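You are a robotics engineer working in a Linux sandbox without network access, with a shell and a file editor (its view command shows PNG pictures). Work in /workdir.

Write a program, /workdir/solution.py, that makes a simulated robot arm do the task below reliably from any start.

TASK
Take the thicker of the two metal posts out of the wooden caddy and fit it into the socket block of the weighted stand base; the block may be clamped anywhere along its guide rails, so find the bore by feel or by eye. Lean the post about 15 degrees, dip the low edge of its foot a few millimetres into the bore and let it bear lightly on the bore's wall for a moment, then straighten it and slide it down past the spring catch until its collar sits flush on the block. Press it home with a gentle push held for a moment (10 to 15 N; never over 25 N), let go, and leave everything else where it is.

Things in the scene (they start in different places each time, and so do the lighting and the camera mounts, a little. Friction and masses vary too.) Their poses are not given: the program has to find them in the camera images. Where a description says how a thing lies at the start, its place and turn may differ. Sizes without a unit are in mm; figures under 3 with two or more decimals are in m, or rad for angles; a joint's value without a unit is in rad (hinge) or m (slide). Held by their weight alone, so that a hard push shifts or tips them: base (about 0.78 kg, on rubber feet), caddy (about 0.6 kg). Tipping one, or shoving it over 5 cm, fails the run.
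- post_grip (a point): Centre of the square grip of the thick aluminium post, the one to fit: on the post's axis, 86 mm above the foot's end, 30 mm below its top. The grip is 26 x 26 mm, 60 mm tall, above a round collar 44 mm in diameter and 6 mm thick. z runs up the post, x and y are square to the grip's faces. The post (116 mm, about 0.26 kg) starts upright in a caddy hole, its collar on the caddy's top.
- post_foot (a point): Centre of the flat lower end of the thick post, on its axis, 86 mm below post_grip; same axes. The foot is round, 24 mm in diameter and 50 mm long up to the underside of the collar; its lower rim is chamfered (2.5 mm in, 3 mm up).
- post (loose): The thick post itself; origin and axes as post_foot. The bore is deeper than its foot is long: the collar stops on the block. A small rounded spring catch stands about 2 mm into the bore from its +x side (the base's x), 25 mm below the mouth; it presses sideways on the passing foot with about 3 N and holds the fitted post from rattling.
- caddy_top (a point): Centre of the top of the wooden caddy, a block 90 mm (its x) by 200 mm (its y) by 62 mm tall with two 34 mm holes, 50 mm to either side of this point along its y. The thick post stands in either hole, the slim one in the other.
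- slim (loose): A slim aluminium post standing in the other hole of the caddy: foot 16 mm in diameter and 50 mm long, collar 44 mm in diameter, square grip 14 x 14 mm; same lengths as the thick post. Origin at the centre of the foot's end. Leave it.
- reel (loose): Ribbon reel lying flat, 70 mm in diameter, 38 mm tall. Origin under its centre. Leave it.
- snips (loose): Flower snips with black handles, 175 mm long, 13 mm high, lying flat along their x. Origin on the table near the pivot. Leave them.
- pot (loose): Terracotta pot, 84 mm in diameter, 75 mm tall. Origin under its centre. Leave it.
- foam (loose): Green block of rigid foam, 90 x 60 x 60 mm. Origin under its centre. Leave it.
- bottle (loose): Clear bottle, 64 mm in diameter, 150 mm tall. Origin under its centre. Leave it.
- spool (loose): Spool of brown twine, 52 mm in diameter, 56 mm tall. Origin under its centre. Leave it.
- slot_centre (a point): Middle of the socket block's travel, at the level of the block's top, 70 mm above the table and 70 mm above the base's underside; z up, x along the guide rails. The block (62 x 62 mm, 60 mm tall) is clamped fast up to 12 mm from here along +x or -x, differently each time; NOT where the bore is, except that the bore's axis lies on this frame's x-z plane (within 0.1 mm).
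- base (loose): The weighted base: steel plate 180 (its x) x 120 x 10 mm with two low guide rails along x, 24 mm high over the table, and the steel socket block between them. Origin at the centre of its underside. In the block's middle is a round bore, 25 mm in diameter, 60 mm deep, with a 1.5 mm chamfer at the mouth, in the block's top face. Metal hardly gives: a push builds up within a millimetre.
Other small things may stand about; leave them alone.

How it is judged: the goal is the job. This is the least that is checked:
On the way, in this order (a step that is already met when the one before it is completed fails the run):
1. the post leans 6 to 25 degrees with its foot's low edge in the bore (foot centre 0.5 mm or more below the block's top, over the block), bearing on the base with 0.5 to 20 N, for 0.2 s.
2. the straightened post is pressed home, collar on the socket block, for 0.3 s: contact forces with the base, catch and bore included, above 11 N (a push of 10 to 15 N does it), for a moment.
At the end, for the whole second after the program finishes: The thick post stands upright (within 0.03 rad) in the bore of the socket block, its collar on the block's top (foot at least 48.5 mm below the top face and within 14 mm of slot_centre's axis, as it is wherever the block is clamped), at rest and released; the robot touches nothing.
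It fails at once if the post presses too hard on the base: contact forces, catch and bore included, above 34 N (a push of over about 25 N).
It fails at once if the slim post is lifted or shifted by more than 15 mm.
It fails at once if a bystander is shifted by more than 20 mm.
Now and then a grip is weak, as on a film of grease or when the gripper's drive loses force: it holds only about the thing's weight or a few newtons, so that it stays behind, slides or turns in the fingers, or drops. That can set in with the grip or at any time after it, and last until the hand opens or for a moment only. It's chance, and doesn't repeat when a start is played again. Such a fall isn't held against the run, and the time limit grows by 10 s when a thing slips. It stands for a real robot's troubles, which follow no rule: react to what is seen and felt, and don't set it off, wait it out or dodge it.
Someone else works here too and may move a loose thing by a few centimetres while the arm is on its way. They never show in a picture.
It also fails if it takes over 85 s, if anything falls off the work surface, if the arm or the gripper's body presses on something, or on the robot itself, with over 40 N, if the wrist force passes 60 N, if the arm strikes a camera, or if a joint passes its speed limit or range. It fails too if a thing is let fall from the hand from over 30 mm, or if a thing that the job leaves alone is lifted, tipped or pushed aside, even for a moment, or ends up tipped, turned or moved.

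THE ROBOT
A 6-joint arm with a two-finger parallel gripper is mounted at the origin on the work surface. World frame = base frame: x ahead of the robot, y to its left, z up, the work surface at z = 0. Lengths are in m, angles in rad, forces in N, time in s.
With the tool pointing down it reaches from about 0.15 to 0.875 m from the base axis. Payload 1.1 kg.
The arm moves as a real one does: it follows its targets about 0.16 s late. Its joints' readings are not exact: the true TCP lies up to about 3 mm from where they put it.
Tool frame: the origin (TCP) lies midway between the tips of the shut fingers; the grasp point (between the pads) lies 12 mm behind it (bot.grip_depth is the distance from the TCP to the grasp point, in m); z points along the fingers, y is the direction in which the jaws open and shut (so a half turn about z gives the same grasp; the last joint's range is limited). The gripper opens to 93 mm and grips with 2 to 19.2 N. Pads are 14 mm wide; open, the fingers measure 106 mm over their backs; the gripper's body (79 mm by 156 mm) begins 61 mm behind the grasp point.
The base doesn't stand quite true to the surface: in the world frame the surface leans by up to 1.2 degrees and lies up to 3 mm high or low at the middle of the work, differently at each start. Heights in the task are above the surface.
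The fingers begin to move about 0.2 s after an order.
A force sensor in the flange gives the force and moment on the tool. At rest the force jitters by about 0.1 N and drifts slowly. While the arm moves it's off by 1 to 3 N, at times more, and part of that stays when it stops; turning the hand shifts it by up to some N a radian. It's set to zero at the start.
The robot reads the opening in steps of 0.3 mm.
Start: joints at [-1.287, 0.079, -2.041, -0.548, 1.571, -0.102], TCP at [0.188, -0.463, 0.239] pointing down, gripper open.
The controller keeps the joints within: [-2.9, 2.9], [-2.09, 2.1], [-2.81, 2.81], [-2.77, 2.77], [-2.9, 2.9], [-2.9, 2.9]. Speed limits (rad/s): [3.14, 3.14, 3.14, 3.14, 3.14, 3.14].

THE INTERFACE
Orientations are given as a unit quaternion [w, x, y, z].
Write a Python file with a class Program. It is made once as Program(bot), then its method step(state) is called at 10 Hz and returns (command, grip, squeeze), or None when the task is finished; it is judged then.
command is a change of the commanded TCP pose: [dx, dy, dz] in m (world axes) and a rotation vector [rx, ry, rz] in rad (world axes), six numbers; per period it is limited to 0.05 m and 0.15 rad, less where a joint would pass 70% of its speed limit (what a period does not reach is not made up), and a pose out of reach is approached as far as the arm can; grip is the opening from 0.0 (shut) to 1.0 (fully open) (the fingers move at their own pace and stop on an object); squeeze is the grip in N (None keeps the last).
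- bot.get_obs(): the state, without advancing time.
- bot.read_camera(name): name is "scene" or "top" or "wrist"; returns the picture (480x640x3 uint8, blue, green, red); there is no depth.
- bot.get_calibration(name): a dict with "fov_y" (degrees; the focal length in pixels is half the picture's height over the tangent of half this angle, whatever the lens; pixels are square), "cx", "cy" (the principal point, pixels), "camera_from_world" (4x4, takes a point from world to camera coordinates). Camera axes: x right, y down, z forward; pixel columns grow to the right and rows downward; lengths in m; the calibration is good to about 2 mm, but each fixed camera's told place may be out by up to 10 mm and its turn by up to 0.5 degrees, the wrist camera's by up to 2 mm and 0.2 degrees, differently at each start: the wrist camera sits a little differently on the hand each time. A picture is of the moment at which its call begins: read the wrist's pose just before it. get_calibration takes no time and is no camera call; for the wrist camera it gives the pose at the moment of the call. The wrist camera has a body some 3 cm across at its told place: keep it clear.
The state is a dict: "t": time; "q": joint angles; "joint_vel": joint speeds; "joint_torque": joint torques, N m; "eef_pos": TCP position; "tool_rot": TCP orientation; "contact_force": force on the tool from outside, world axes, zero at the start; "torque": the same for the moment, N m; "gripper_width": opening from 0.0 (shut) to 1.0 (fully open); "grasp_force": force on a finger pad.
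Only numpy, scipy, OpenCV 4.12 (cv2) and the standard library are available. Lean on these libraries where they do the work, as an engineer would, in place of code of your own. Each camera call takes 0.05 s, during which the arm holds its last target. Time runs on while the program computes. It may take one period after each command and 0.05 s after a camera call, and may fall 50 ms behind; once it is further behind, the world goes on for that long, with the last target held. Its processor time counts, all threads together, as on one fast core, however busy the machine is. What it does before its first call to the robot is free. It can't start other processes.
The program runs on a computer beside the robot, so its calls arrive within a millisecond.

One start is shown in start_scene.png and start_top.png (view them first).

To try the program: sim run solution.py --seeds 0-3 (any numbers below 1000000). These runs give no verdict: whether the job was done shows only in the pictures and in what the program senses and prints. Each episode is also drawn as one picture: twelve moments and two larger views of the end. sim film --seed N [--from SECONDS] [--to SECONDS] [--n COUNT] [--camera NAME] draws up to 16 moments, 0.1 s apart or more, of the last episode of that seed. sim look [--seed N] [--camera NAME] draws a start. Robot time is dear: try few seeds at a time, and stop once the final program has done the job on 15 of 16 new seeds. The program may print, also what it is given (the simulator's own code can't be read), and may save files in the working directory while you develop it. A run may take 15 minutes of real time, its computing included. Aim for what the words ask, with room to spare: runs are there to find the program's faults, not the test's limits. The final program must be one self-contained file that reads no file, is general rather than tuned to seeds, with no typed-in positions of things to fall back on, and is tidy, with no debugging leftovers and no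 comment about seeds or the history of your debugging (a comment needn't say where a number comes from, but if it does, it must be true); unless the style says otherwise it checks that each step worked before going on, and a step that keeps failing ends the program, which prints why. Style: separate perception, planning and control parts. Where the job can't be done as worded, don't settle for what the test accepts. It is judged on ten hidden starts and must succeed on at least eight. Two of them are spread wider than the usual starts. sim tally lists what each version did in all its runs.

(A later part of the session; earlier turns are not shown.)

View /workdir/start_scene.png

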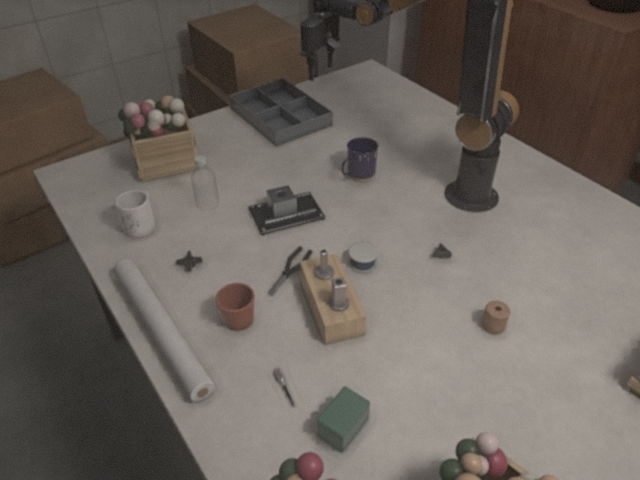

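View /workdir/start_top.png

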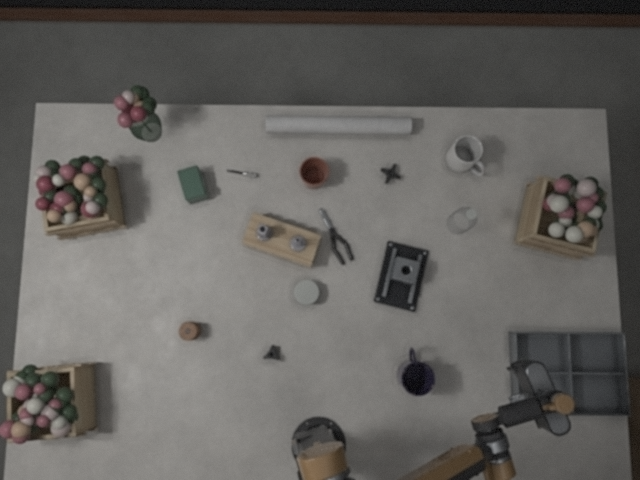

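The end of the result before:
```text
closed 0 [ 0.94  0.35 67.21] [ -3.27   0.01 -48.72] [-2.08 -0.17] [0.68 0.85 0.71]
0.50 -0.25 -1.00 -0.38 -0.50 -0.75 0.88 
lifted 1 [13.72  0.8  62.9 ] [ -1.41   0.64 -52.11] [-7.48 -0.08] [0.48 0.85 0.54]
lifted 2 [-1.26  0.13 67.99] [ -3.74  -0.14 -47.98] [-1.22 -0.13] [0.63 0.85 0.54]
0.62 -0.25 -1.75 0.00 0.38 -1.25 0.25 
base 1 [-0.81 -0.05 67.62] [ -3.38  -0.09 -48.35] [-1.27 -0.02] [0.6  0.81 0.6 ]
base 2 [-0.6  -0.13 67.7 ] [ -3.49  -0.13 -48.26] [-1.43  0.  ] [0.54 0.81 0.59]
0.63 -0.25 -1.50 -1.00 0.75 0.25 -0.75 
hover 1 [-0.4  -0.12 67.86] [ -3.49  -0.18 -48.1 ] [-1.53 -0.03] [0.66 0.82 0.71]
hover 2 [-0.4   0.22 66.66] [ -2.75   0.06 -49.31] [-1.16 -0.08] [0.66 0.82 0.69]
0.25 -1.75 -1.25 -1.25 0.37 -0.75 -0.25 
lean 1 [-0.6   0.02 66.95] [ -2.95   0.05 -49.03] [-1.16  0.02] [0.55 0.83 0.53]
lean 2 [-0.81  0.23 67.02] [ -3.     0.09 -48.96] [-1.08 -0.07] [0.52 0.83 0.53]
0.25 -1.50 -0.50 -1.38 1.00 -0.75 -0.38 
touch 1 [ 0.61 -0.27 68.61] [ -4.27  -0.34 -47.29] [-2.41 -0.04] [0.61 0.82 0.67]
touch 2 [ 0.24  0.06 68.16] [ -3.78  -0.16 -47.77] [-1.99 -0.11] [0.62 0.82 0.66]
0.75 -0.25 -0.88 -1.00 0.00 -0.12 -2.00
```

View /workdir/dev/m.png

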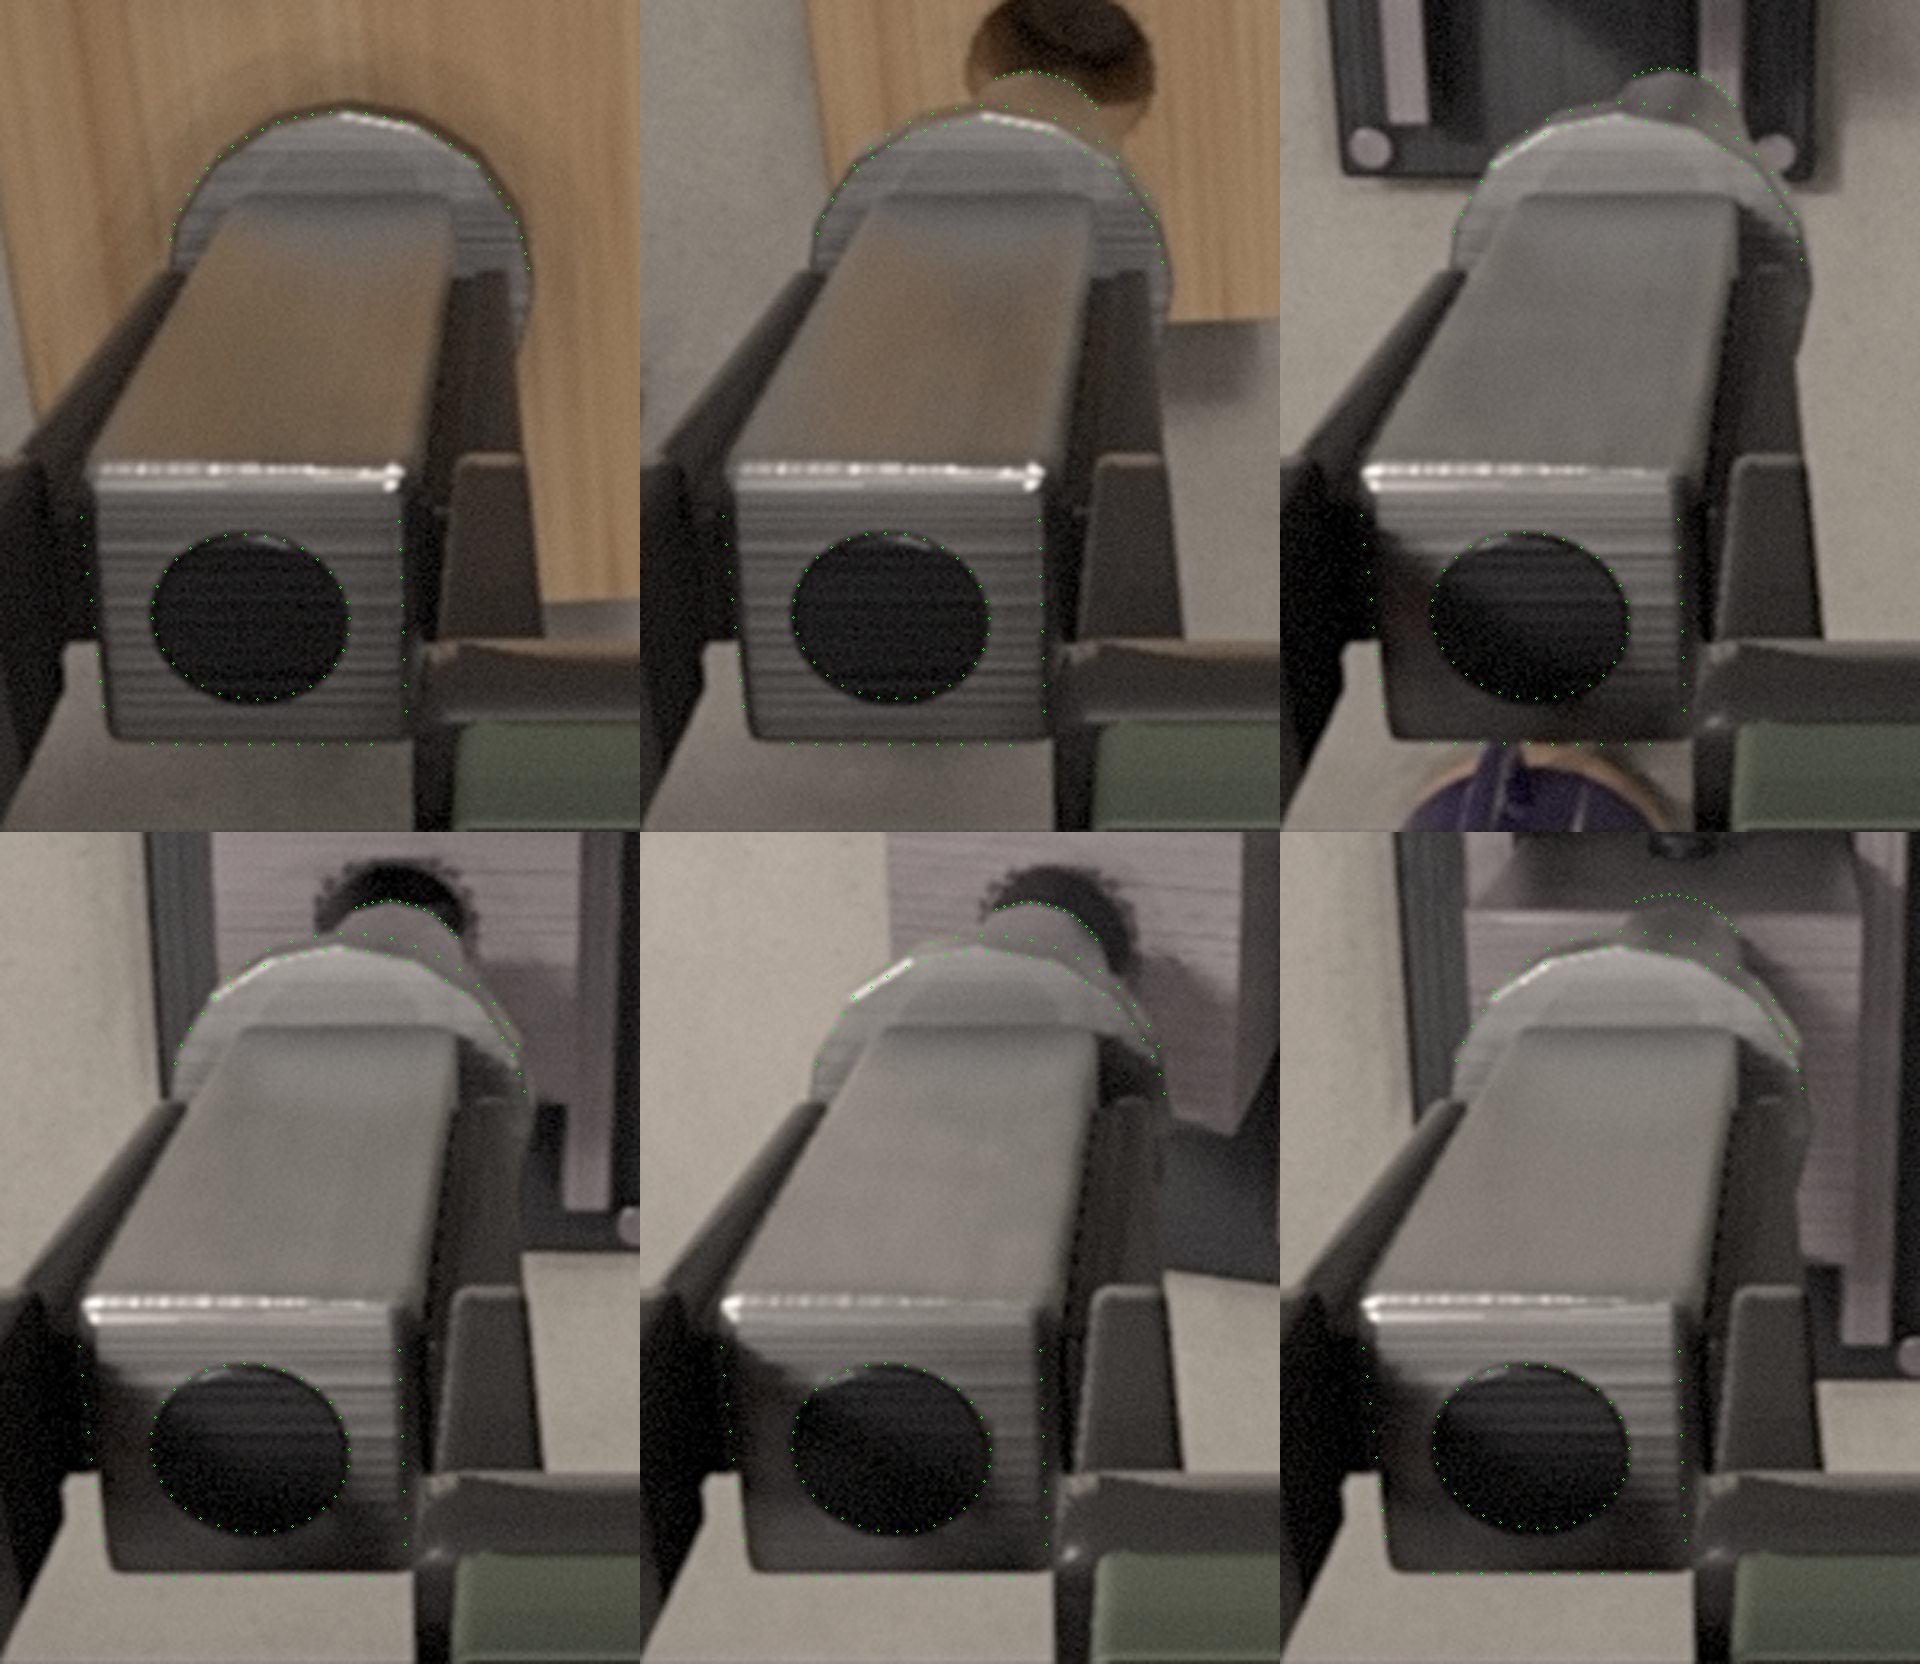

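```bash
cd /workdir; cat > solution.py <<'E'
"""Fit the thick post from the caddy into the socket block of the stand base.

Perception matches edge models of the things to the pictures, planning turns
what it finds into tool poses, control moves the arm (freely or by feel), and
Program strings the steps together and checks each of them.
Units are metres, radians, newtons and seconds.
"""
import cv2
import numpy as np
from scipy.optimize import least_squares
from scipy.spatial.transform import Rotation as Rot

cv2.setNumThreads(1)

# ------------------------------------------------------------------ geometry

UP = np.array([0.0, 0.0, 1.0])
FLIP = Rot.from_euler("x", np.pi)

POST_LENGTH = 0.116
FOOT_LENGTH = 0.050
GRIP_WIDTH = 0.026
CADDY_HEIGHT = 0.062
CADDY_HOLES = (-0.050, 0.050)
BLOCK_TOP = 0.070
BLOCK_TRAVEL = 0.012
JAW_SPAN = 0.093


class Pose:
    """A rigid transform: position p and rotation R."""

    def __init__(self, p, R=Rot.identity()):
        self.p, self.R = np.array(p, float), R

    def __call__(self, points):
        return self.R.apply(points) + self.p

    def __matmul__(self, other):
        return Pose(self(other.p), self.R * other.R)

    def inv(self):
        return Pose(-self.R.inv().apply(self.p), self.R.inv())

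    def shifted(self, offset):
        return Pose(self.p + offset, self.R)

    def axis(self, i):
        return self.R.as_matrix()[:, i]

    def heading(self):
        x = self.axis(0)
        return np.arctan2(x[1], x[0])

    def azimuth(self):
        return np.arctan2(self.p[1], self.p[0])


def yaw(angle):
    return Rot.from_euler("z", angle)


def wrap(angle, period):
    return (angle + period / 2) % period - period / 2


def unit(v):
    return v / np.linalg.norm(v, axis=-1, keepdims=True)


def grid(*axes):
    return np.stack(np.meshgrid(*axes), -1).reshape(-1, len(axes))


# ---------------------------------------------------------------- perception

GREY, WOOD = 0, 1       # picture channels: brightness, and how wood-coloured
DISTORTION = -0.01      # radial, measured on wrist pictures


class Picture:
    """A camera picture together with its calibration."""

    def __init__(self, image, calibration):
        T = np.asarray(calibration["camera_from_world"])
        self.from_world = Pose(T[:3, 3], Rot.from_matrix(T[:3, :3]))
        self.eye = self.from_world.inv().p
        self.focal = image.shape[0] / 2 / np.tan(np.radians(calibration["fov_y"]) / 2)
        self.centre = np.array([calibration["cx"], calibration["cy"]])
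        b, g, r = cv2.split(cv2.GaussianBlur(image.astype(np.float32), (0, 0), 0.7))
        self.channels = ((b + g + r) / 3, 400 * (r - b) / (b + g + r + 60))
        self.clear = np.zeros(image.shape[:2], np.uint8)
        self.clear[3:-10, 3:-3] = 1

    def project(self, points):
        p = self.from_world(points.reshape(-1, 3))
        x = p[:, :2] / p[:, 2:]
        x *= 1 + DISTORTION * (x * x).sum(1, keepdims=True)
        return (x * self.focal + self.centre).reshape(*points.shape[:-1], 2)

    def sample(self, channel, pixels):
        return cv2.remap(self.channels[channel], pixels.astype(np.float32), None,
                         cv2.INTER_LINEAR, borderMode=cv2.BORDER_REPLICATE)

    def plan_view(self, channel, centre, half, cell):
        """The level plane through centre as seen from straight above."""
        ticks = np.arange(-half, half + 1) * cell
        points = (grid(ticks, ticks, [0]) + centre).reshape(len(ticks), len(ticks), 3)
        return self.sample(channel, self.project(points))

    def hide(self, points):
        """Mark what lies behind the hull of these points as out of sight."""
        cv2.fillConvexPoly(self.clear, cv2.convexHull(self.project(points).astype(np.int32)), 0)

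    def in_sight(self, pixels):
        return cv2.remap(self.clear, pixels[None].astype(np.float32), None, cv2.INTER_NEAREST)[0] > 0


# An edge model has a row per edge point: its position (3), its outward normal
# (3), whether the channel rises (1), falls (-1) or may do either (0) along the
# normal, and the channel.

def arc(centre, radius, count, sign, channel=GREY, span=(0, 360)):
    a = np.radians(np.linspace(*span, count, endpoint=False))
    normal = np.c_[np.cos(a), np.sin(a), np.zeros(count)]
    return np.c_[centre + radius * normal, normal, np.tile([sign, channel], (count, 1))]


def line(centre, normal, half, count, sign, channel=GREY):
    along = np.linspace(-half, half, count)[:, None] * [-normal[1], normal[0], 0]
    return np.c_[centre + along, np.tile([*normal, 0, sign, channel], (count, 1))]


def rectangle(z, hx, hy, spacing, sign, channel=GREY):
    sides = ((1, 0, hy), (-1, 0, hy), (0, 1, hx), (0, -1, hx))
    return np.vstack([line([nx * hx, ny * hy, z], (nx, ny), 0.85 * h, int(1.7 * h / spacing) + 1, sign, channel)
                      for nx, ny, h in sides])


CORNERS = grid([-1, 1], [-1, 1])
PLATE = rectangle(0.010, 0.090, 0.060, 0.006, 1)
SCREWS = np.vstack([arc([0.080 * a, 0.050 * b, 0.015], 0.005, 12, -1) for a, b in CORNERS])
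RAILS = np.vstack([line([0.056 * a, b * (0.037 + 0.005 * c), 0.024], (0, b * c), 0.011, 5, -1)
                   for a, b in CORNERS for c in (-1, 1)])
BLOCK = np.vstack([rectangle(BLOCK_TOP, 0.031, 0.031, 0.004, -1), arc([0, 0, 0.0692], 0.0129, 40, 1)])
CADDY = np.vstack([rectangle(CADDY_HEIGHT, 0.045, 0.100, 0.005, -1, WOOD)]
                  + [arc([0, y, 0.068], 0.022, 20, 1, WOOD) for y in CADDY_HOLES])
CAP = arc([0, 0, 0.1164], 0.0079, 32, 1)       # the dark disc on the thick post's top
TOP = rectangle(POST_LENGTH, 0.0119, 0.0119, 0.002, -1)
STANDING_POST = np.vstack([CAP, TOP, arc([0, 0, 0.056], 0.0217, 40, 1, WOOD)])
HELD_POST = np.vstack([                         # as seen from its +x side
    CAP,
    line([-0.0125, 0, 0.1156], (-1, 0), 0.009, 10, 0),
    line([0, 0.0123, 0.1156], (0, 1), 0.009, 8, 0),
    line([0, -0.0118, POST_LENGTH], (0, -1), 0.009, 8, -1),
    arc([0, 0, 0.056], 0.0216, 24, -1, span=(-80, 75)),
    arc([0, 0, 0.0503], 0.0216, 16, 0, span=(-70, 55)),
    arc([0, 0, 0.003], 0.012, 20, 0, span=(-60, 30))])


def match_level(pic, edges, centre, reach, cell, yaws):
    """Score a flat, level edge model at each yaw and each cell around centre."""
    size = int(np.hypot(edges[:, 0], edges[:, 1]).max() / cell) + 2
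    view = pic.plan_view(int(edges[0, 7]), centre + edges[:, 2].mean() * UP, int(reach / cell) + size, cell)
    slope = np.dstack(np.gradient(cv2.GaussianBlur(view, (0, 0), 0.7))[::-1])
    slope /= np.linalg.norm(slope, axis=2, keepdims=True) + 2.0
    scores = []
    for turn in map(yaw, yaws):
        col, row = np.round(turn.apply(edges[:, :3])[:, :2] / cell).astype(int).T + size
        template = np.zeros((2 * size + 1, 2 * size + 1, 2), np.float32)
        np.add.at(template, (row, col), turn.apply(edges[:, 3:6])[:, :2] * edges[:, 6:7])
        scores.append(cv2.matchTemplate(slope, template, cv2.TM_CCORR) / len(edges))
    return np.array(scores)


def best_match(scores, centre, cell, yaws):
    k, row, col = np.unravel_index(scores.argmax(), scores.shape)
    half = scores.shape[1] // 2
    return Pose(centre + cell * np.array([col - half, row - half, 0]), yaw(yaws[k])), scores.max()


def search(pic, edges, centre, reach, cell, yaws):
    return best_match(match_level(pic, edges, centre, reach, cell, yaws), centre, cell, yaws)


def search_base(pic, centre, reach, cell, yaws):
    """Like search, for the base, whose block may sit off the plate's middle."""
    plate = match_level(pic, np.vstack([PLATE, SCREWS, RAILS]), centre, reach, cell, yaws)
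    play = np.ones((2 * int(BLOCK_TRAVEL / cell) + 3,) * 2, np.uint8)
    block = np.array([cv2.dilate(s, play) for s in match_level(pic, BLOCK, centre, reach, cell, yaws)])
    return best_match((2 * plate + block) / 3, centre, cell, yaws)


def support(pic, edges, positions, rotations, gap):
    """Score an edge model at each of many poses."""
    M = rotations.as_matrix().reshape(-1, 3, 3).transpose(0, 2, 1)
    inner, outer = (pic.project((edges[:, :3] + k * gap * edges[:, 3:6]) @ M + positions[:, None]) for k in (-1, 1))
    rise = np.where(edges[:, 7] == GREY, *(pic.sample(c, outer) - pic.sample(c, inner) for c in (GREY, WOOD)))
    rise = np.where(edges[:, 6] == 0, abs(rise), rise * edges[:, 6])
    return (rise / (abs(rise) + 8)).mean(1)


def find_edges(pic, edges, pose, window):
    """Look across each model edge, window pixels each way, for the real one.

    Returns the pixels found, the directions looked in, and which points had an
    edge and which were in sight at all.
    """
    points, normals = pose(edges[:, :3]), pose.R.apply(edges[:, 3:6])
    pixels = pic.project(points)
    along = unit(pic.project(points + 1e-4 * np.cross(normals, pose.axis(2))) - pixels)
    across = along[:, ::-1] * [-1, 1]
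    across *= np.sign(((pic.project(points + 1e-4 * normals) - pixels) * across).sum(1))[:, None]
    offsets = np.arange(-window - 1, window + 1.1, 0.25)
    scan = pixels[:, None] + offsets[:, None] * across[:, None]
    grey, wood = (np.mean([pic.sample(c, scan + k * along[:, None]) for k in (-1, 0, 1)], 0) for c in (GREY, WOOD))
    profile = np.where(edges[:, 7:8] == GREY, grey, wood)
    rise, offsets = profile[:, 8:] - profile[:, :-8], offsets[4:-4]
    rise = np.where(edges[:, 6:7] == 0, abs(rise), rise * edges[:, 6:7])
    best = (rise * (1 - 0.5 * (offsets / window) ** 2)).argmax(1)
    seen = pic.in_sight(pixels)
    found = seen & (rise[np.arange(len(best)), best] > 4) & (abs(offsets[best]) < window)
    return pixels + offsets[best, None] * across, across, found, seen


def refine(pic, edges, guess, spread, windows, sliding=0.0):
    """Fit a model's pose to the picture's edges.

    spread says how far off the guess may be: along its axes (3), about them (3)
    and in the slide along x of the points flagged in sliding.
    Returns the pose, the slide and the share of the edges in sight that fit.
    """
    slides = np.zeros_like(edges)
    slides[:, 0] = sliding

    def unpack(x):
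        x = x * spread
        return guess @ Pose(x[:3], Rot.from_rotvec(x[3:6])), x[6]

    def errors(x):
        pose, slide = unpack(x)
        return ((pic.project(pose((edges + slide * slides)[:, :3])) - pixels) * across).sum(1)[found]

    x = np.zeros(7)
    for window in windows:
        pose, slide = unpack(x)
        pixels, across, found, seen = find_edges(pic, edges + slide * slides, pose, window)
        soft = 0.2 * window
        x = least_squares(lambda x: np.r_[soft * np.arcsinh(errors(x) / soft), x], x, max_nfev=6).x
    return *unpack(x), (abs(errors(x)) < 1.0).sum() / max(seen.sum(), len(edges) / 3)


def survey(pic):
    """Rough poses of the caddy and the base in the top picture, or None."""
    centre, reach, cell = np.array([0.45, 0.0, 0.0]), 0.52, 0.004     # covers the table ahead of the arm
    yaws = np.radians(np.arange(0, 180, 6))
    caddy, caddy_score = search(pic, CADDY, centre, reach, cell, yaws)
    base, base_score = search_base(pic, centre, reach, cell, yaws)
    return (caddy, base) if min(caddy_score, base_score) > 0.45 else None


def nearby_yaws(pose):
    return pose.heading() + np.radians(np.arange(-30, 31, 3))


def locate_caddy(pic, guess):
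    caddy, score = search(pic, CADDY, guess.p, 0.07, 0.002, nearby_yaws(guess))
    return caddy if score > 0.45 else None


def locate_standing_post(pic, places, reach):
    """The thick post, upright within reach of one of the places, or None."""
    post, score = max((search(pic, CAP, p, reach, 0.0007, [0]) for p in places), key=lambda m: m[1])
    if score < 0.72:
        return None
    turns = yaw(np.radians(np.arange(0, 90, 2)))
    scores = support(pic, TOP, np.tile(post.p, (len(turns), 1)), turns, 0.0007)
    post = Pose(post.p, turns[scores.argmax()])
    post, _, share = refine(pic, STANDING_POST, post, [0.005, 0.005, 0.005, 0.005, 0.005, 0.05, 0], (5, 3, 2))
    return post if share > 0.5 else None


def refine_base(pic, base, slide, spread, windows):
    plate = PLATE.copy()
    faces_camera = ((base.inv()(pic.eye) - plate[:, :3]) * plate[:, 3:6]).sum(1) > 0
    plate[faces_camera, 2] = 0.0        # there the outline is the plate's lower edge
    edges = np.vstack([plate, SCREWS, BLOCK])
    sliding = np.arange(len(edges)) >= len(edges) - len(BLOCK)
    edges[sliding, 0] += slide
    base, change, share = refine(pic, edges, base, spread, windows, sliding)
    return (base, slide + change) if share > 0.6 else None


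def locate_base(pic, guess):
    """The base's pose and how far its block is clamped off the middle, or None."""
    base, _ = search_base(pic, guess.p, 0.07, 0.002, nearby_yaws(guess))
    block, _ = search(pic, BLOCK, base.p, 0.018, 0.001, [base.heading()])
    spread = [0.005, 0.005, 0.005, 0.015, 0.015, 0.05, 0.005]
    return refine_base(pic, base, base.inv()(block.p)[0], spread, (7, 4, 2.5, 2))


def track_base(pic, base, slide):
    """Like locate_base, for a base that should be where it was last seen."""
    return refine_base(pic, base, slide, [0.002, 0.002, 0.002, 0.003, 0.003, 0.01, 0.0001], (5, 3, 2))


def locate_held_post(pic, tool):
    """The post's pose in the tool frame, or None if it is not between the fingers."""
    straight = tool.R * FLIP
    tops = tool(grid(np.arange(-22, 23), np.arange(-2, 3), np.arange(-56, -3, 2)) / 1000)
    scores = support(pic, CAP, tops - straight.apply(POST_LENGTH * UP), straight, 0.0008)
    if scores.max() < 0.55:
        return None
    top = tops[scores.argmax()]
    depth, pitch = grid(np.arange(-12, 13) / 1000, np.radians(np.arange(-25, 25.1, 0.5))).T
    turns = straight * Rot.from_euler("y", pitch)
    feet = top + depth[:, None] * unit(top - pic.eye) - turns.apply(POST_LENGTH * UP)
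    best = support(pic, HELD_POST, feet, turns, 0.0006).argmax()
    spread = [0.003, 0.002, 0.003, 0.003, 0.015, 0.005, 0]
    post, _, _ = refine(pic, HELD_POST, Pose(feet[best], turns[best]), spread, (4, 2, 2))
    return tool.inv() @ post


def hide_held_post(pic, tool, hold):
    """Keep the post and the fingers out of the search for other things' edges."""
    post = tool @ hold
    for radius, heights in ((0.014, (0.0, 0.050)), (0.024, (0.049, 0.057))):
        pic.hide(post(np.vstack([arc([0, 0, z], radius, 16, 0)[:, :3] for z in heights])))
    pic.hide(post(grid([-0.014, 0.014], [-0.014, 0.014], [0.056, POST_LENGTH])))
    pic.hide(tool(np.vstack([grid([-0.008, 0.008], [-0.021, 0.021], [0.002]),
                             grid([-0.012, 0.012], [-0.036, 0.036], [-0.050])])))


# ------------------------------------------------------------------ planning

TIP_HEIGHT = 0.070      # of the fingertips over the foot's end, in the grasp
CARRY_HEIGHT = 0.165    # of the foot over the table: above the tallest bystander
LEAN = np.radians(15)
DIP = 0.0035            # of the foot's centre below the mouth while leaning


def pointing_down(p, heading):
    return Pose(p, yaw(heading) * FLIP)


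def squared_heading(thing, wanted):
    """Of the four headings square to a thing, the one nearest to wanted."""
    return wanted + wrap(thing.heading() - wanted, np.pi / 2)


def caddy_view(caddy):
    """A tool pose from which the wrist camera sees both holes."""
    heading = caddy.azimuth() + wrap(caddy.heading() - caddy.azimuth(), np.pi)
    return pointing_down(caddy.p + 0.24 * UP, heading)


def caddy_places(caddy):
    """Where the foot of a post standing in either hole would be."""
    return [caddy([0, y, CADDY_HEIGHT - FOOT_LENGTH]) for y in CADDY_HOLES]


def grasp_pose(post, heading):
    return pointing_down(post(TIP_HEIGHT * UP), squared_heading(post, heading))


def base_view(base, heading):
    """A tool pose from which the base shows beyond the held post."""
    return pointing_down(base.p + yaw(heading).apply([-0.040, 0, 0.195]), heading)


def mouth_frame(base, slide, heading):
    """The centre of the bore's mouth: z up the bore, x along the given heading."""
    return base @ Pose([slide, 0, BLOCK_TOP], yaw(heading - base.heading()))


def tool_at(mouth, hold, foot, lean=0.0):
    """The tool pose that puts the foot at a place in the mouth frame.

    The post leans towards -y, the way the jaws shut, so that the pads carry the
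    wall's push on their faces rather than by friction.
    """
    return mouth @ Pose(foot, Rot.from_euler("x", lean)) @ hold.inv()


# ------------------------------------------------------------------- control

PERIOD = 0.1
SQUEEZE = 19.2
BEARING_FORCE = 2.5
PRESS_FORCE = 13.8      # on the block: the hand's push plus the post's weight


class StepFailed(Exception):
    """A step did not have the result it should have."""


class Arm:
    """Free motion, the gripper and the cameras. Motions yield one command per period."""

    def __init__(self, bot):
        self.bot = bot
        self.state = bot.get_obs()
        self.target = self.tool()
        self.opening = 1.0

    def tool(self):
        return Pose(self.state["eef_pos"], Rot.from_quat(self.state["tool_rot"], scalar_first=True))

    def force(self):
        return np.array(self.state["contact_force"])

    def width(self):
        return self.state["gripper_width"] * JAW_SPAN

    def look(self, camera="wrist"):
        self.state = self.bot.get_obs()
        calibration = self.bot.get_calibration(camera)
        return Picture(self.bot.read_camera(camera), calibration)

    def command(self, target):
        change = np.r_[target.p - self.target.p, (target.R * self.target.R.inv()).as_rotvec()]
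        self.target = target
        return change, self.opening, SQUEEZE

    def wait(self, periods):
        for _ in range(periods):
            yield self.command(self.target)

    def mean_force(self, periods=3):
        total = np.zeros(3)
        for _ in range(periods):
            yield self.command(self.target)
            total += self.force()
        return total / periods

    def path(self, goal, speed, turn_rate=1.1):
        """Poses on a straight line to the goal, starting and ending gently."""
        start = self.target
        turn = (goal.R * start.R.inv()).as_rotvec()
        seconds = 1.5 * max(np.linalg.norm(goal.p - start.p) / speed, np.linalg.norm(turn) / turn_rate, 0.15)
        u = np.linspace(0, 1, int(np.ceil(seconds / PERIOD)) + 1)[1:]
        return [Pose(start.p + s * (goal.p - start.p), Rot.from_rotvec(s * turn) * start.R)
                for s in u * u * (3 - 2 * u)]

    def move(self, goal, speed=0.4, turn_rate=1.1, settle=True):
        for pose in self.path(goal, speed, turn_rate):
            yield self.command(pose)
        if settle:
            yield from self.settle()

    def settle(self):
        """Come to rest in free space, and take the pose reached as the target."""
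        yield from self.wait(4)
        self.target = self.tool()

    def set_jaws(self, width):
        """Order an opening and wait until the fingers have stopped."""
        self.opening = width / JAW_SPAN
        yield from self.wait(4)
        for _ in range(10):
            before = self.width()
            yield from self.wait(1)
            if abs(self.width() - before) < 0.0005:
                break


class Fitter:
    """Moves the held post by feel, in the frame of the bore's mouth.

    The force sensor's zero shifts as the hand turns, so it is given for the
    upright and for the leaning post and blended in between.
    """

    def __init__(self, arm, mouth, hold, zero_upright, zero_leaning):
        self.arm, self.mouth, self.hold = arm, mouth, hold
        self.zeros = (zero_upright, zero_leaning)
        self.lean = LEAN
        self.foot = mouth.inv()((arm.target @ hold).p)
        self.give = np.zeros(3)     # how far the foot has yielded sideways to contact

    def force(self):
        share = self.lean / LEAN
        zero = (1 - share) * self.zeros[0] + share * self.zeros[1]
        return self.mouth.R.inv().apply(self.arm.force() - zero)

    def depth(self):
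        return -self.mouth.inv()((self.arm.tool() @ self.hold).p)[2]

    def command(self, soft=(1, 1, 0)):
        """Yield to the force along the soft axes and command the resulting pose."""
        force = self.force()
        excess = force - np.clip(force, -0.7, 0.7)
        self.give += np.clip(0.0001 * excess, -0.0004, 0.0004) * soft
        return self.arm.command(tool_at(self.mouth, self.hold, self.foot + self.give, self.lean))

    def glide(self, foot, lean, seconds, stall_force):
        """Go to a foot place and lean, slowing as the upward force nears stall_force."""
        start, start_lean, done = self.foot, self.lean, 0.0
        for _ in range(int(2 * seconds / PERIOD) + 15):
            pace = np.clip(1.2 * (1 - self.force()[2] / stall_force), -0.5, 1)
            done = min(done + pace * PERIOD / seconds, 1.0)
            self.foot = start + done * (foot - start)
            self.lean = start_lean + done * (lean - start_lean)
            yield self.command()
            if done == 1.0:
                return True
        return False

    def bear(self):
        """Lay the foot's low edge against the bore's wall and keep it there a moment."""
        start, held = self.foot[1], 0
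        for _ in range(50):
            force = self.force()
            held = held + 1 if force[1] > 0.65 * BEARING_FORCE else 0
            if held >= 8:
                return True
            if start - self.foot[1] > 0.006:
                break
            self.foot = self.foot + [0, np.clip(0.00012 * (force[1] - BEARING_FORCE), -0.0003, 0.0003), 0]
            yield self.command(soft=(1, 0, 0))
        return False

    def push(self, wanted, periods):
        """Hold a downward push for some periods."""
        held = 0
        for _ in range(80):
            error = self.force()[2] - wanted
            held = held + 1 if abs(error) < 1.0 else 0
            if held >= periods:
                return True
            self.foot = self.foot + np.clip(0.00004 * error, -0.0005, 0.0005) * UP
            yield self.command(soft=(0.3, 0.3, 0))
        return False


# ------------------------------------------------------------------ the task

class Program:
    def __init__(self, bot):
        self.arm = Arm(bot)
        self.steps = self.run()

    def step(self, state):
        self.arm.state = state
        return next(self.steps, None)

    def run(self):
        try:
            self.caddy, self.base = survey(self.arm.look("top"))
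            yield from self.pick()
            yield from self.fit()
        except StepFailed as reason:
            print("Stopped:", reason)

    def pick(self):
        arm = self.arm
        yield from arm.move(caddy_view(self.caddy))
        pic = arm.look()
        self.caddy = locate_caddy(pic, self.caddy)
        post = locate_standing_post(pic, caddy_places(self.caddy), 0.014)
        grasp = grasp_pose(post, (post.azimuth() + arm.tool().heading()) / 2)
        yield from arm.move(grasp.shifted(0.062 * UP), 0.3)
        post = locate_standing_post(arm.look(), [post.p], 0.05)
        grasp = grasp_pose(post, grasp.heading())
        arm.opening = 0.06 / JAW_SPAN
        yield from arm.move(grasp, 0.12)
        arm.look()
        yield from arm.set_jaws(0.0)
        self.check_hold()
        yield from arm.move(grasp.shifted(0.03 * UP), 0.12)
        self.check_hold()
        yield from arm.move(grasp.shifted((CARRY_HEIGHT - 0.012) * UP), 0.3)
        self.check_hold()

    def check_hold(self):
        pic = self.arm.look()
        self.hold = locate_held_post(pic, self.arm.tool())
        if self.hold is None:
            raise StepFailed("lost")
        hide_held_post(pic, self.arm.tool(), self.hold)
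        return pic

    def fit(self):
        arm = self.arm
        heading = squared_heading(self.base, (self.base.azimuth() + arm.tool().heading()) / 2)
        view = base_view(self.base, heading)
        yield from arm.move(view.shifted(0.04 * UP), settle=False)
        yield from arm.move(view, 0.2)
        base, slide = locate_base(self.check_hold(), self.base)
        yield from arm.move(tool_at(mouth_frame(base, slide, heading), self.hold, [0, 0, 0.010]), 0.15)
        zero_upright = yield from arm.mean_force()
        base, slide = track_base(self.check_hold(), base, slide)
        upright = mouth_frame(base, slide, heading)
        yield from arm.move(tool_at(upright, self.hold, [0, 0.0015, 0.008], LEAN), 0.1, 0.5)
        zero_leaning = yield from arm.mean_force()
        hold = self.hold
        base, slide = track_base(self.check_hold(), base, slide)
        fitter = Fitter(arm, upright, hold, zero_upright, zero_leaning)
        if not (yield from fitter.glide(np.array([0, 0.0015, -DIP]), LEAN, 1.5, 4.0)):
            raise StepFailed("dip")
        if not (yield from fitter.bear()):
            raise StepFailed("bear")
        arm.look()
        if not (yield from fitter.glide(np.array([0, 0, -DIP - 0.001]), 0.0, 2.0, 5.0)):
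            raise StepFailed("straighten")
        if not (yield from fitter.glide(np.array([0, 0, -0.046]), 0.0, 3.0, 12.0)):
            raise StepFailed("slide")
        if not (yield from fitter.push(PRESS_FORCE, 8)):
            raise StepFailed("press")
        yield from fitter.push(3.0, 1)
        self.check_hold()
        yield from arm.set_jaws(0.06)
        yield from arm.move(arm.target.shifted(0.08 * UP), 0.15)
        arm.look()
E
cat > dev/wrap.py <<'E'

# ---- development logging
import pickle,time,traceback,functools
np.set_printoptions(precision=2,suppress=True,linewidth=200)
SHOTS=[];LOG=[];G={}
def now(): return '%5.1f'%G['p'].arm.state['t']
def fmt(r):
    if isinstance(r,Pose): return '%s ax%s h%.1f'%(r.p*1e3,r.axis(2)[:2]*57.3,r.heading()*57.3)
    if isinstance(r,tuple): return ' | '.join(fmt(a) for a in r)
    if isinstance(r,float): return '%.4f'%r
    return str(r)
_refine=refine
def refine(*a,**k):
    r=_refine(*a,**k); G['share']=r[2]; return r
def traced(f):
    def g(*a,**k):
        G['share']=0; r=f(*a,**k); extra=''
        if f.__name__.endswith('_base') and r: extra='mouth %s'%(r[0]([r[1],0,.07])*1e3)
        print(now(),f.__name__,fmt(r),extra,'q%.2f'%G['share']); return r
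    return g
for n in list(globals()):
    if n.startswith(('locate_','track_','survey')): globals()[n]=traced(globals()[n])
_look=Arm.look
def look(self,camera='wrist'):
    self.state=self.bot.get_obs(); cal=self.bot.get_calibration(camera); im=self.bot.read_camera(camera)
    SHOTS.append((camera,im,cal,self.state)); return Picture(im,cal)
Arm.look=look
_cmd=Fitter.command
def cmd(self,*a,**k):
    G.setdefault('F',[]).append(self.force()); LOG.append((self.arm.state['t'],G.get('ph'),self.force(),self.foot*1e3,self.give*1e3,self.mouth.inv()((self.arm.tool()@self.hold).p)*1e3,self.lean*57.3,self.arm.state['grasp_force'],self.arm.width()*1e3)); return _cmd(self,*a,**k)
Fitter.command=cmd
def phase(f):
    def g(self,*a,**k):
        G['ph']=f.__name__; G['F']=[self.force()]; r=yield from f(self,*a,**k); F=np.array(G['F'])
        print(now(),f.__name__,r,'F',self.force(),'max',abs(F).max(0),'foot',self.mouth.inv()((self.arm.tool()@self.hold).p)*1e3,'give',self.give*1e3); return r
    return g
for n in ('glide','bear','push'): setattr(Fitter,n,phase(getattr(Fitter,n)))
_P=Program
class Program(_P):
    def __init__(s,bot): G['p']=s; s.states=[]; super().__init__(bot)
    def step(s,st):
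        s.states.append(st)
        try: r=super().step(st)
        except Exception: print(traceback.format_exc()); r=None
        if r is None:
            f='/workdir/dev/r_%d.pkl'%(time.time()*1000); print(f); pickle.dump((SHOTS,LOG,s.states),open(f,'wb'))
        return r
E
cat solution.py dev/wrap.py > dev/t.py; sim run dev/t.py --seeds 0-3
```

```text
seed 0: ran (28.7 s, 0.65 s of it while the program computed)
  peaks (forces smoothed over 0.04 s; joint_speed as a share of its limit): {'wrist_N': 13.01, 'joint_speed': 0.27}
  printed:
      0.0 survey [430. -96.   0.] ax[0. 0.] h30.0 | [454. 284.   0.] ax[0. 0.] h144.0  q0.00
      3.4 locate_caddy [432. -94.   0.] ax[0. 0.] h30.0  q0.00
      3.4 locate_standing_post [ 457.25 -138.12   10.82] ax[-0.07 -0.32] h42.0  q0.84
      4.5 locate_standing_post [ 458.19 -138.17   11.65] ax[-0.32 -0.57] h40.8  q0.78
      6.2 locate_held_post [ 3.04  0.51 68.97] ax[-2.2   0.15] h-0.0  q0.75
      7.1 locate_held_post [ 6.7   1.11 68.13] ax[-3.84 -0.06] h-0.1  q0.69
      8.2 locate_held_post [-20.38   0.61  70.15] ax[ 8.69 -0.1 ] h0.0  q0.64
     10.6 locate_held_post [ 1.26  0.65 67.9 ] ax[-0.74  0.2 ] h-0.0  q0.77
     10.6 locate_base [449.46 283.49   4.29] ax[-0.18 -1.06] h146.3 | 0.0034 mouth [446.43 284.06  74.3 ] q0.99
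     12.1 locate_held_post [ 6.24  1.25 67.14] ax[-3.13  0.  ] h-0.1  q0.73
     12.1 track_base [449.19 283.06   3.54] ax[-0.02 -1.02] h146.4 | 0.0034 mouth [446.37 283.68  73.56] q0.98
     13.7 locate_held_post [ 6.43  1.26 67.35] ax[-3.29 -0.05] h-0.1  q0.62
     13.7 track_base [449.9  282.79   3.99] ax[-0.06 -0.88] h146.4 | 0.0034 mouth [446.98 283.6   74.01] q0.88
     16.2 glide True F [ 1.03 -2.23  0.51] max [3.97 2.17 4.48] foot [ 1.74  0.61 -3.97] give [ 3.12 -0.83  0.  ]
     17.9 bear True F [-1.43  4.96  0.16] max [1.74 4.63 0.7 ] foot [ 2.89 -0.66 -3.86] give [ 2.4  -0.83  0.  ]
     20.0 glide True F [ 0.18 -1.83  1.06] max [1.65 5.37 2.14] foot [ 1.97 -0.18 -4.66] give [ 2.06 -0.59  0.  ]
     23.1 glide True F [-1.07 -0.26  1.97] max [1.39 1.87 2.14] foot [  1.86  -0.62 -45.24] give [ 1.98 -0.11  0.  ]
     24.9 push True F [-6.28  0.5  14.36] max [ 7.56  1.29 14.19] foot [  2.46  -0.9  -47.67] give [ 0.45 -0.07  0.  ]
     25.5 push True F [ 2.44 -3.46  3.43] max [ 6.28  2.91 14.68] foot [  1.47  -0.52 -47.49] give [-0.01 -0.17  0.  ]
     25.5 locate_held_post [ 5.76  0.46 67.6 ] ax[-3.63  0.18] h-0.0  q0.73
    /workdir/dev/r_1799224001604.pkl
seed 1: ran (25.0 s, 0.65 s of it while the program computed)
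  peaks (forces smoothed over 0.04 s; joint_speed as a share of its limit): {'wrist_N': 12.12, 'joint_speed': 0.4}
  printed:
      0.0 survey [410. 336.   0.] ax[0. 0.] h18.0 | [ 542. -276.    0.] ax[0. 0.] h30.0  q0.00
      4.2 locate_caddy [414. 326.   0.] ax[0. 0.] h15.0  q0.00
      4.2 locate_standing_post [402.2  374.47   7.8 ] ax[0.18 0.07] h9.4  q0.87
      5.2 locate_standing_post [402.46 373.56   9.53] ax[ 0.2  -0.07] h9.7  q0.90
      7.0 locate_held_post [-3.27 -1.94 68.88] ax[1.68 0.17] h0.0  q0.67
      7.9 locate_held_post [-0.68 -1.59 68.49] ax[0.54 0.03] h0.0  q0.75
      9.1 locate_held_post [-1.53 -2.06 68.76] ax[0.88 0.22] h0.1  q0.79
     12.5 locate_held_post [-19.42  -2.28  69.31] ax[8.99 0.15] h0.0  q0.64
     12.5 locate_base [ 550.48 -287.64   -2.2 ] ax[ 0.44 -0.47] h30.4 | -0.0056 mouth [ 546.15 -291.06   67.81] q0.88
     14.1 locate_held_post [-18.69  -2.1   69.24] ax[8.71 0.05] h0.0  q0.63
     14.1 track_base [ 549.8  -287.48   -2.2 ] ax[ 0.36 -0.6 ] h30.4 | -0.0057 mouth [ 545.32 -291.09   67.79] q0.95
     15.6 locate_held_post [-19.57  -2.3   69.76] ax[8.92 0.07] h0.0  q0.64
     15.6 track_base [ 549.67 -287.85   -2.22] ax[ 0.15 -0.58] h30.3 | -0.0058 mouth [ 544.87 -291.46   67.76] q0.90
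     17.2 glide True F [-0.3   1.17  4.34] max [0.47 0.87 2.78] foot [ 0.2   0.64 -1.94] give [0.   0.02 0.  ]
     18.1 bear True F [-0.96  2.37 10.18] max [ 1.09  2.44 10.47] foot [ 0.23  0.38 -2.27] give [-0.15  0.02  0.  ]
     23.7 glide False F [-0.45  0.02 13.75] max [ 1.42  2.7  14.07] foot [0.03 0.39 1.22] give [-0.93  1.14  0.  ]
    Stopped: straighten
    /workdir/dev/r_1799223996844.pkl
seed 2: ran (28.39 s, 0.64 s of it while the program computed)
  peaks (forces smoothed over 0.04 s; joint_speed as a share of its limit): {'wrist_N': 12.0, 'joint_speed': 0.29}; upsets: ['base was moved 19 mm at 9.5 s']
  printed:
      0.0 survey [ 406. -140.    0.] ax[0. 0.] h156.0 | [578. 280.   0.] ax[0. 0.] h150.0  q0.00
      2.5 locate_caddy [ 400. -142.    0.] ax[0. 0.] h159.0  q0.00
      2.5 locate_standing_post [418.34 -95.5    6.02] ax[-0.3 -0.1] h66.7  q0.86
      3.5 locate_standing_post [417.16 -95.77   6.19] ax[-0.46 -0.32] h66.4  q0.66
      5.3 locate_held_post [ 1.34  0.73 67.1 ] ax[-0.27  0.11] h0.0  q0.76
      6.2 locate_held_post [ 4.24  1.24 65.92] ax[-1.31 -0.02] h-0.0  q0.66
      7.3 locate_held_post [-18.99  -0.03  70.42] ax[8.22 0.01] h0.0  q0.58
      9.8 locate_held_post [-21.01  -0.45  75.05] ax[ 7.68 -0.07] h0.0  q0.66
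      9.8 locate_base [584.74 269.03  -0.66] ax[-0.19 -1.02] h151.4 | -0.0003 mouth [584.82 267.62  69.33] q0.85
     11.4 locate_held_post [ 2.18  0.95 66.66] ax[-0.54  0.04] h-0.1  q0.69
     11.4 track_base [585.28 269.63  -0.31] ax[-0.31 -1.04] h151.4 | -0.0003 mouth [585.17 268.21  69.67] q0.87
     13.1 locate_held_post [ 6.95  1.65 65.29] ax[-2.51 -0.16] h-0.0  q0.69
     13.1 track_base [585.14 269.39   0.27] ax[-0.38 -0.96] h151.4 | -0.0003 mouth [584.9  268.09  70.26] q0.81
     14.7 glide True F [ 1.88 -2.58  3.61] max [1.33 1.2  2.49] foot [ 1.28  1.26 -1.95] give [ 0.09 -0.09  0.  ]
     16.5 bear True F [-0.87  3.72  0.76] max [2.65 3.71 3.61] foot [ 1.14 -1.1  -2.84] give [ 1.37 -0.09  0.  ]
     18.7 glide True F [ 1.7  -3.02  0.89] max [1.75 4.83 1.4 ] foot [ 1.18 -0.75 -3.98] give [ 1.09 -1.42  0.  ]
     21.8 glide True F [-1.1   1.05  0.81] max [1.7  3.02 1.23] foot [  1.16  -1.94 -44.95] give [ 0.71 -1.69  0.  ]
     24.4 push True F [-2.37 -2.64 14.01] max [ 3.6   3.82 14.37] foot [  1.78  -0.73 -47.67] give [-0.75 -3.07  0.  ]
     25.2 push True F [4.37 5.64 3.36] max [ 2.7   3.13 14.52] foot [  0.86  -1.62 -47.52] give [-0.81 -3.11  0.  ]
     25.2 locate_held_post [ 1.08  0.47 66.89] ax[-0.17  0.1 ] h0.0  q0.84
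    /workdir/dev/r_1799224004365.pkl
seed 3: ran (30.51 s, 0.66 s of it while the program computed)
  peaks (forces smoothed over 0.04 s; joint_speed as a share of its limit): {'wrist_N': 11.75, 'joint_speed': 0.45}; upsets: ['base was moved 25 mm at 9.6 s']
  printed:
      0.0 survey [430. 176.   0.] ax[0. 0.] h150.0 | [ 506. -276.    0.] ax[0. 0.] h6.0  q0.00
      3.6 locate_caddy [432. 186.   0.] ax[0. 0.] h147.0  q0.00
      3.6 locate_standing_post [401.64 145.3    6.25] ax[-0.29 -0.1 ] h56.0  q0.80
      4.7 locate_standing_post [402.61 144.4    5.69] ax[-0.67 -0.04] h55.9  q0.71
      6.5 locate_held_post [ 2.54  0.21 67.4 ] ax[-1.1   0.19] h-0.0  q0.70
      7.3 locate_held_post [ 2.42  0.35 67.03] ax[-0.9   0.13] h-0.1  q0.81
      8.4 locate_held_post [-18.79  -0.69  73.27] ax[7.09 0.04] h0.0  q0.59
     11.0 locate_held_post [ 1.91  0.54 66.76] ax[-0.53  0.07] h-0.0  q0.71
     11.0 locate_base [ 496.48 -241.7    -5.12] ax[-1.22 -0.12] h5.1 | 0.0076 mouth [ 502.56 -241.17   65.03] q0.90
     12.7 locate_held_post [ 6.11  0.59 67.49] ax[-3.13 -0.05] h0.0  q0.71
     12.7 track_base [ 495.54 -241.46   -6.25] ax[-1.38 -0.27] h5.1 | 0.0076 mouth [ 501.37 -241.12   63.91] q0.93
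     14.3 locate_held_post [ 6.28  0.71 66.59] ax[-2.79  0.03] h-0.0  q0.57
     14.3 track_base [ 495.8  -242.04   -6.36] ax[-1.41 -0.43] h5.0 | 0.0075 mouth [ 501.57 -241.91   63.81] q0.89
     17.1 glide True F [ 1.68 -1.33  1.9 ] max [3.9  1.92 5.24] foot [ 2.17  0.6  -3.56] give [ 2.98 -0.96  0.  ]
     18.9 bear True F [0.67 5.03 0.59] max [1.92 4.47 1.9 ] foot [ 3.28 -1.78 -3.79] give [ 3.32 -0.96  0.  ]
     21.1 glide True F [-0.69 -2.9   0.78] max [1.4 6.6 3.5] foot [ 3.15 -0.81 -4.59] give [ 3.22 -1.21  0.  ]
     24.2 glide True F [-1.24  0.89  1.59] max [2.03 2.9  2.07] foot [  2.22  -1.86 -45.1 ] give [ 2.04 -1.34  0.  ]
     26.5 push True F [-4.5   2.59 13.71] max [ 6.71  4.5  13.78] foot [  2.3   -2.06 -48.81] give [ 0.17 -0.01  0.  ]
     27.2 push True F [ 3.15 -3.37  2.69] max [ 4.56  2.59 13.71] foot [  0.64  -0.9  -48.9 ] give [-0.1   0.05  0.  ]
     27.2 locate_held_post [ 5.62  0.08 67.33] ax[-3.31  0.07] h0.0  q0.75
    /workdir/dev/r_1799224005097.pkl
seed 0 drawn, picture: /workdir/pics/film_10_0.png
seed 1 drawn, picture: /workdir/pics/film_10_1.png
seed 2 drawn, picture: /workdir/pics/film_10_2.png
seed 3 drawn, picture: /workdir/pics/film_10_3.png
4 run
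```

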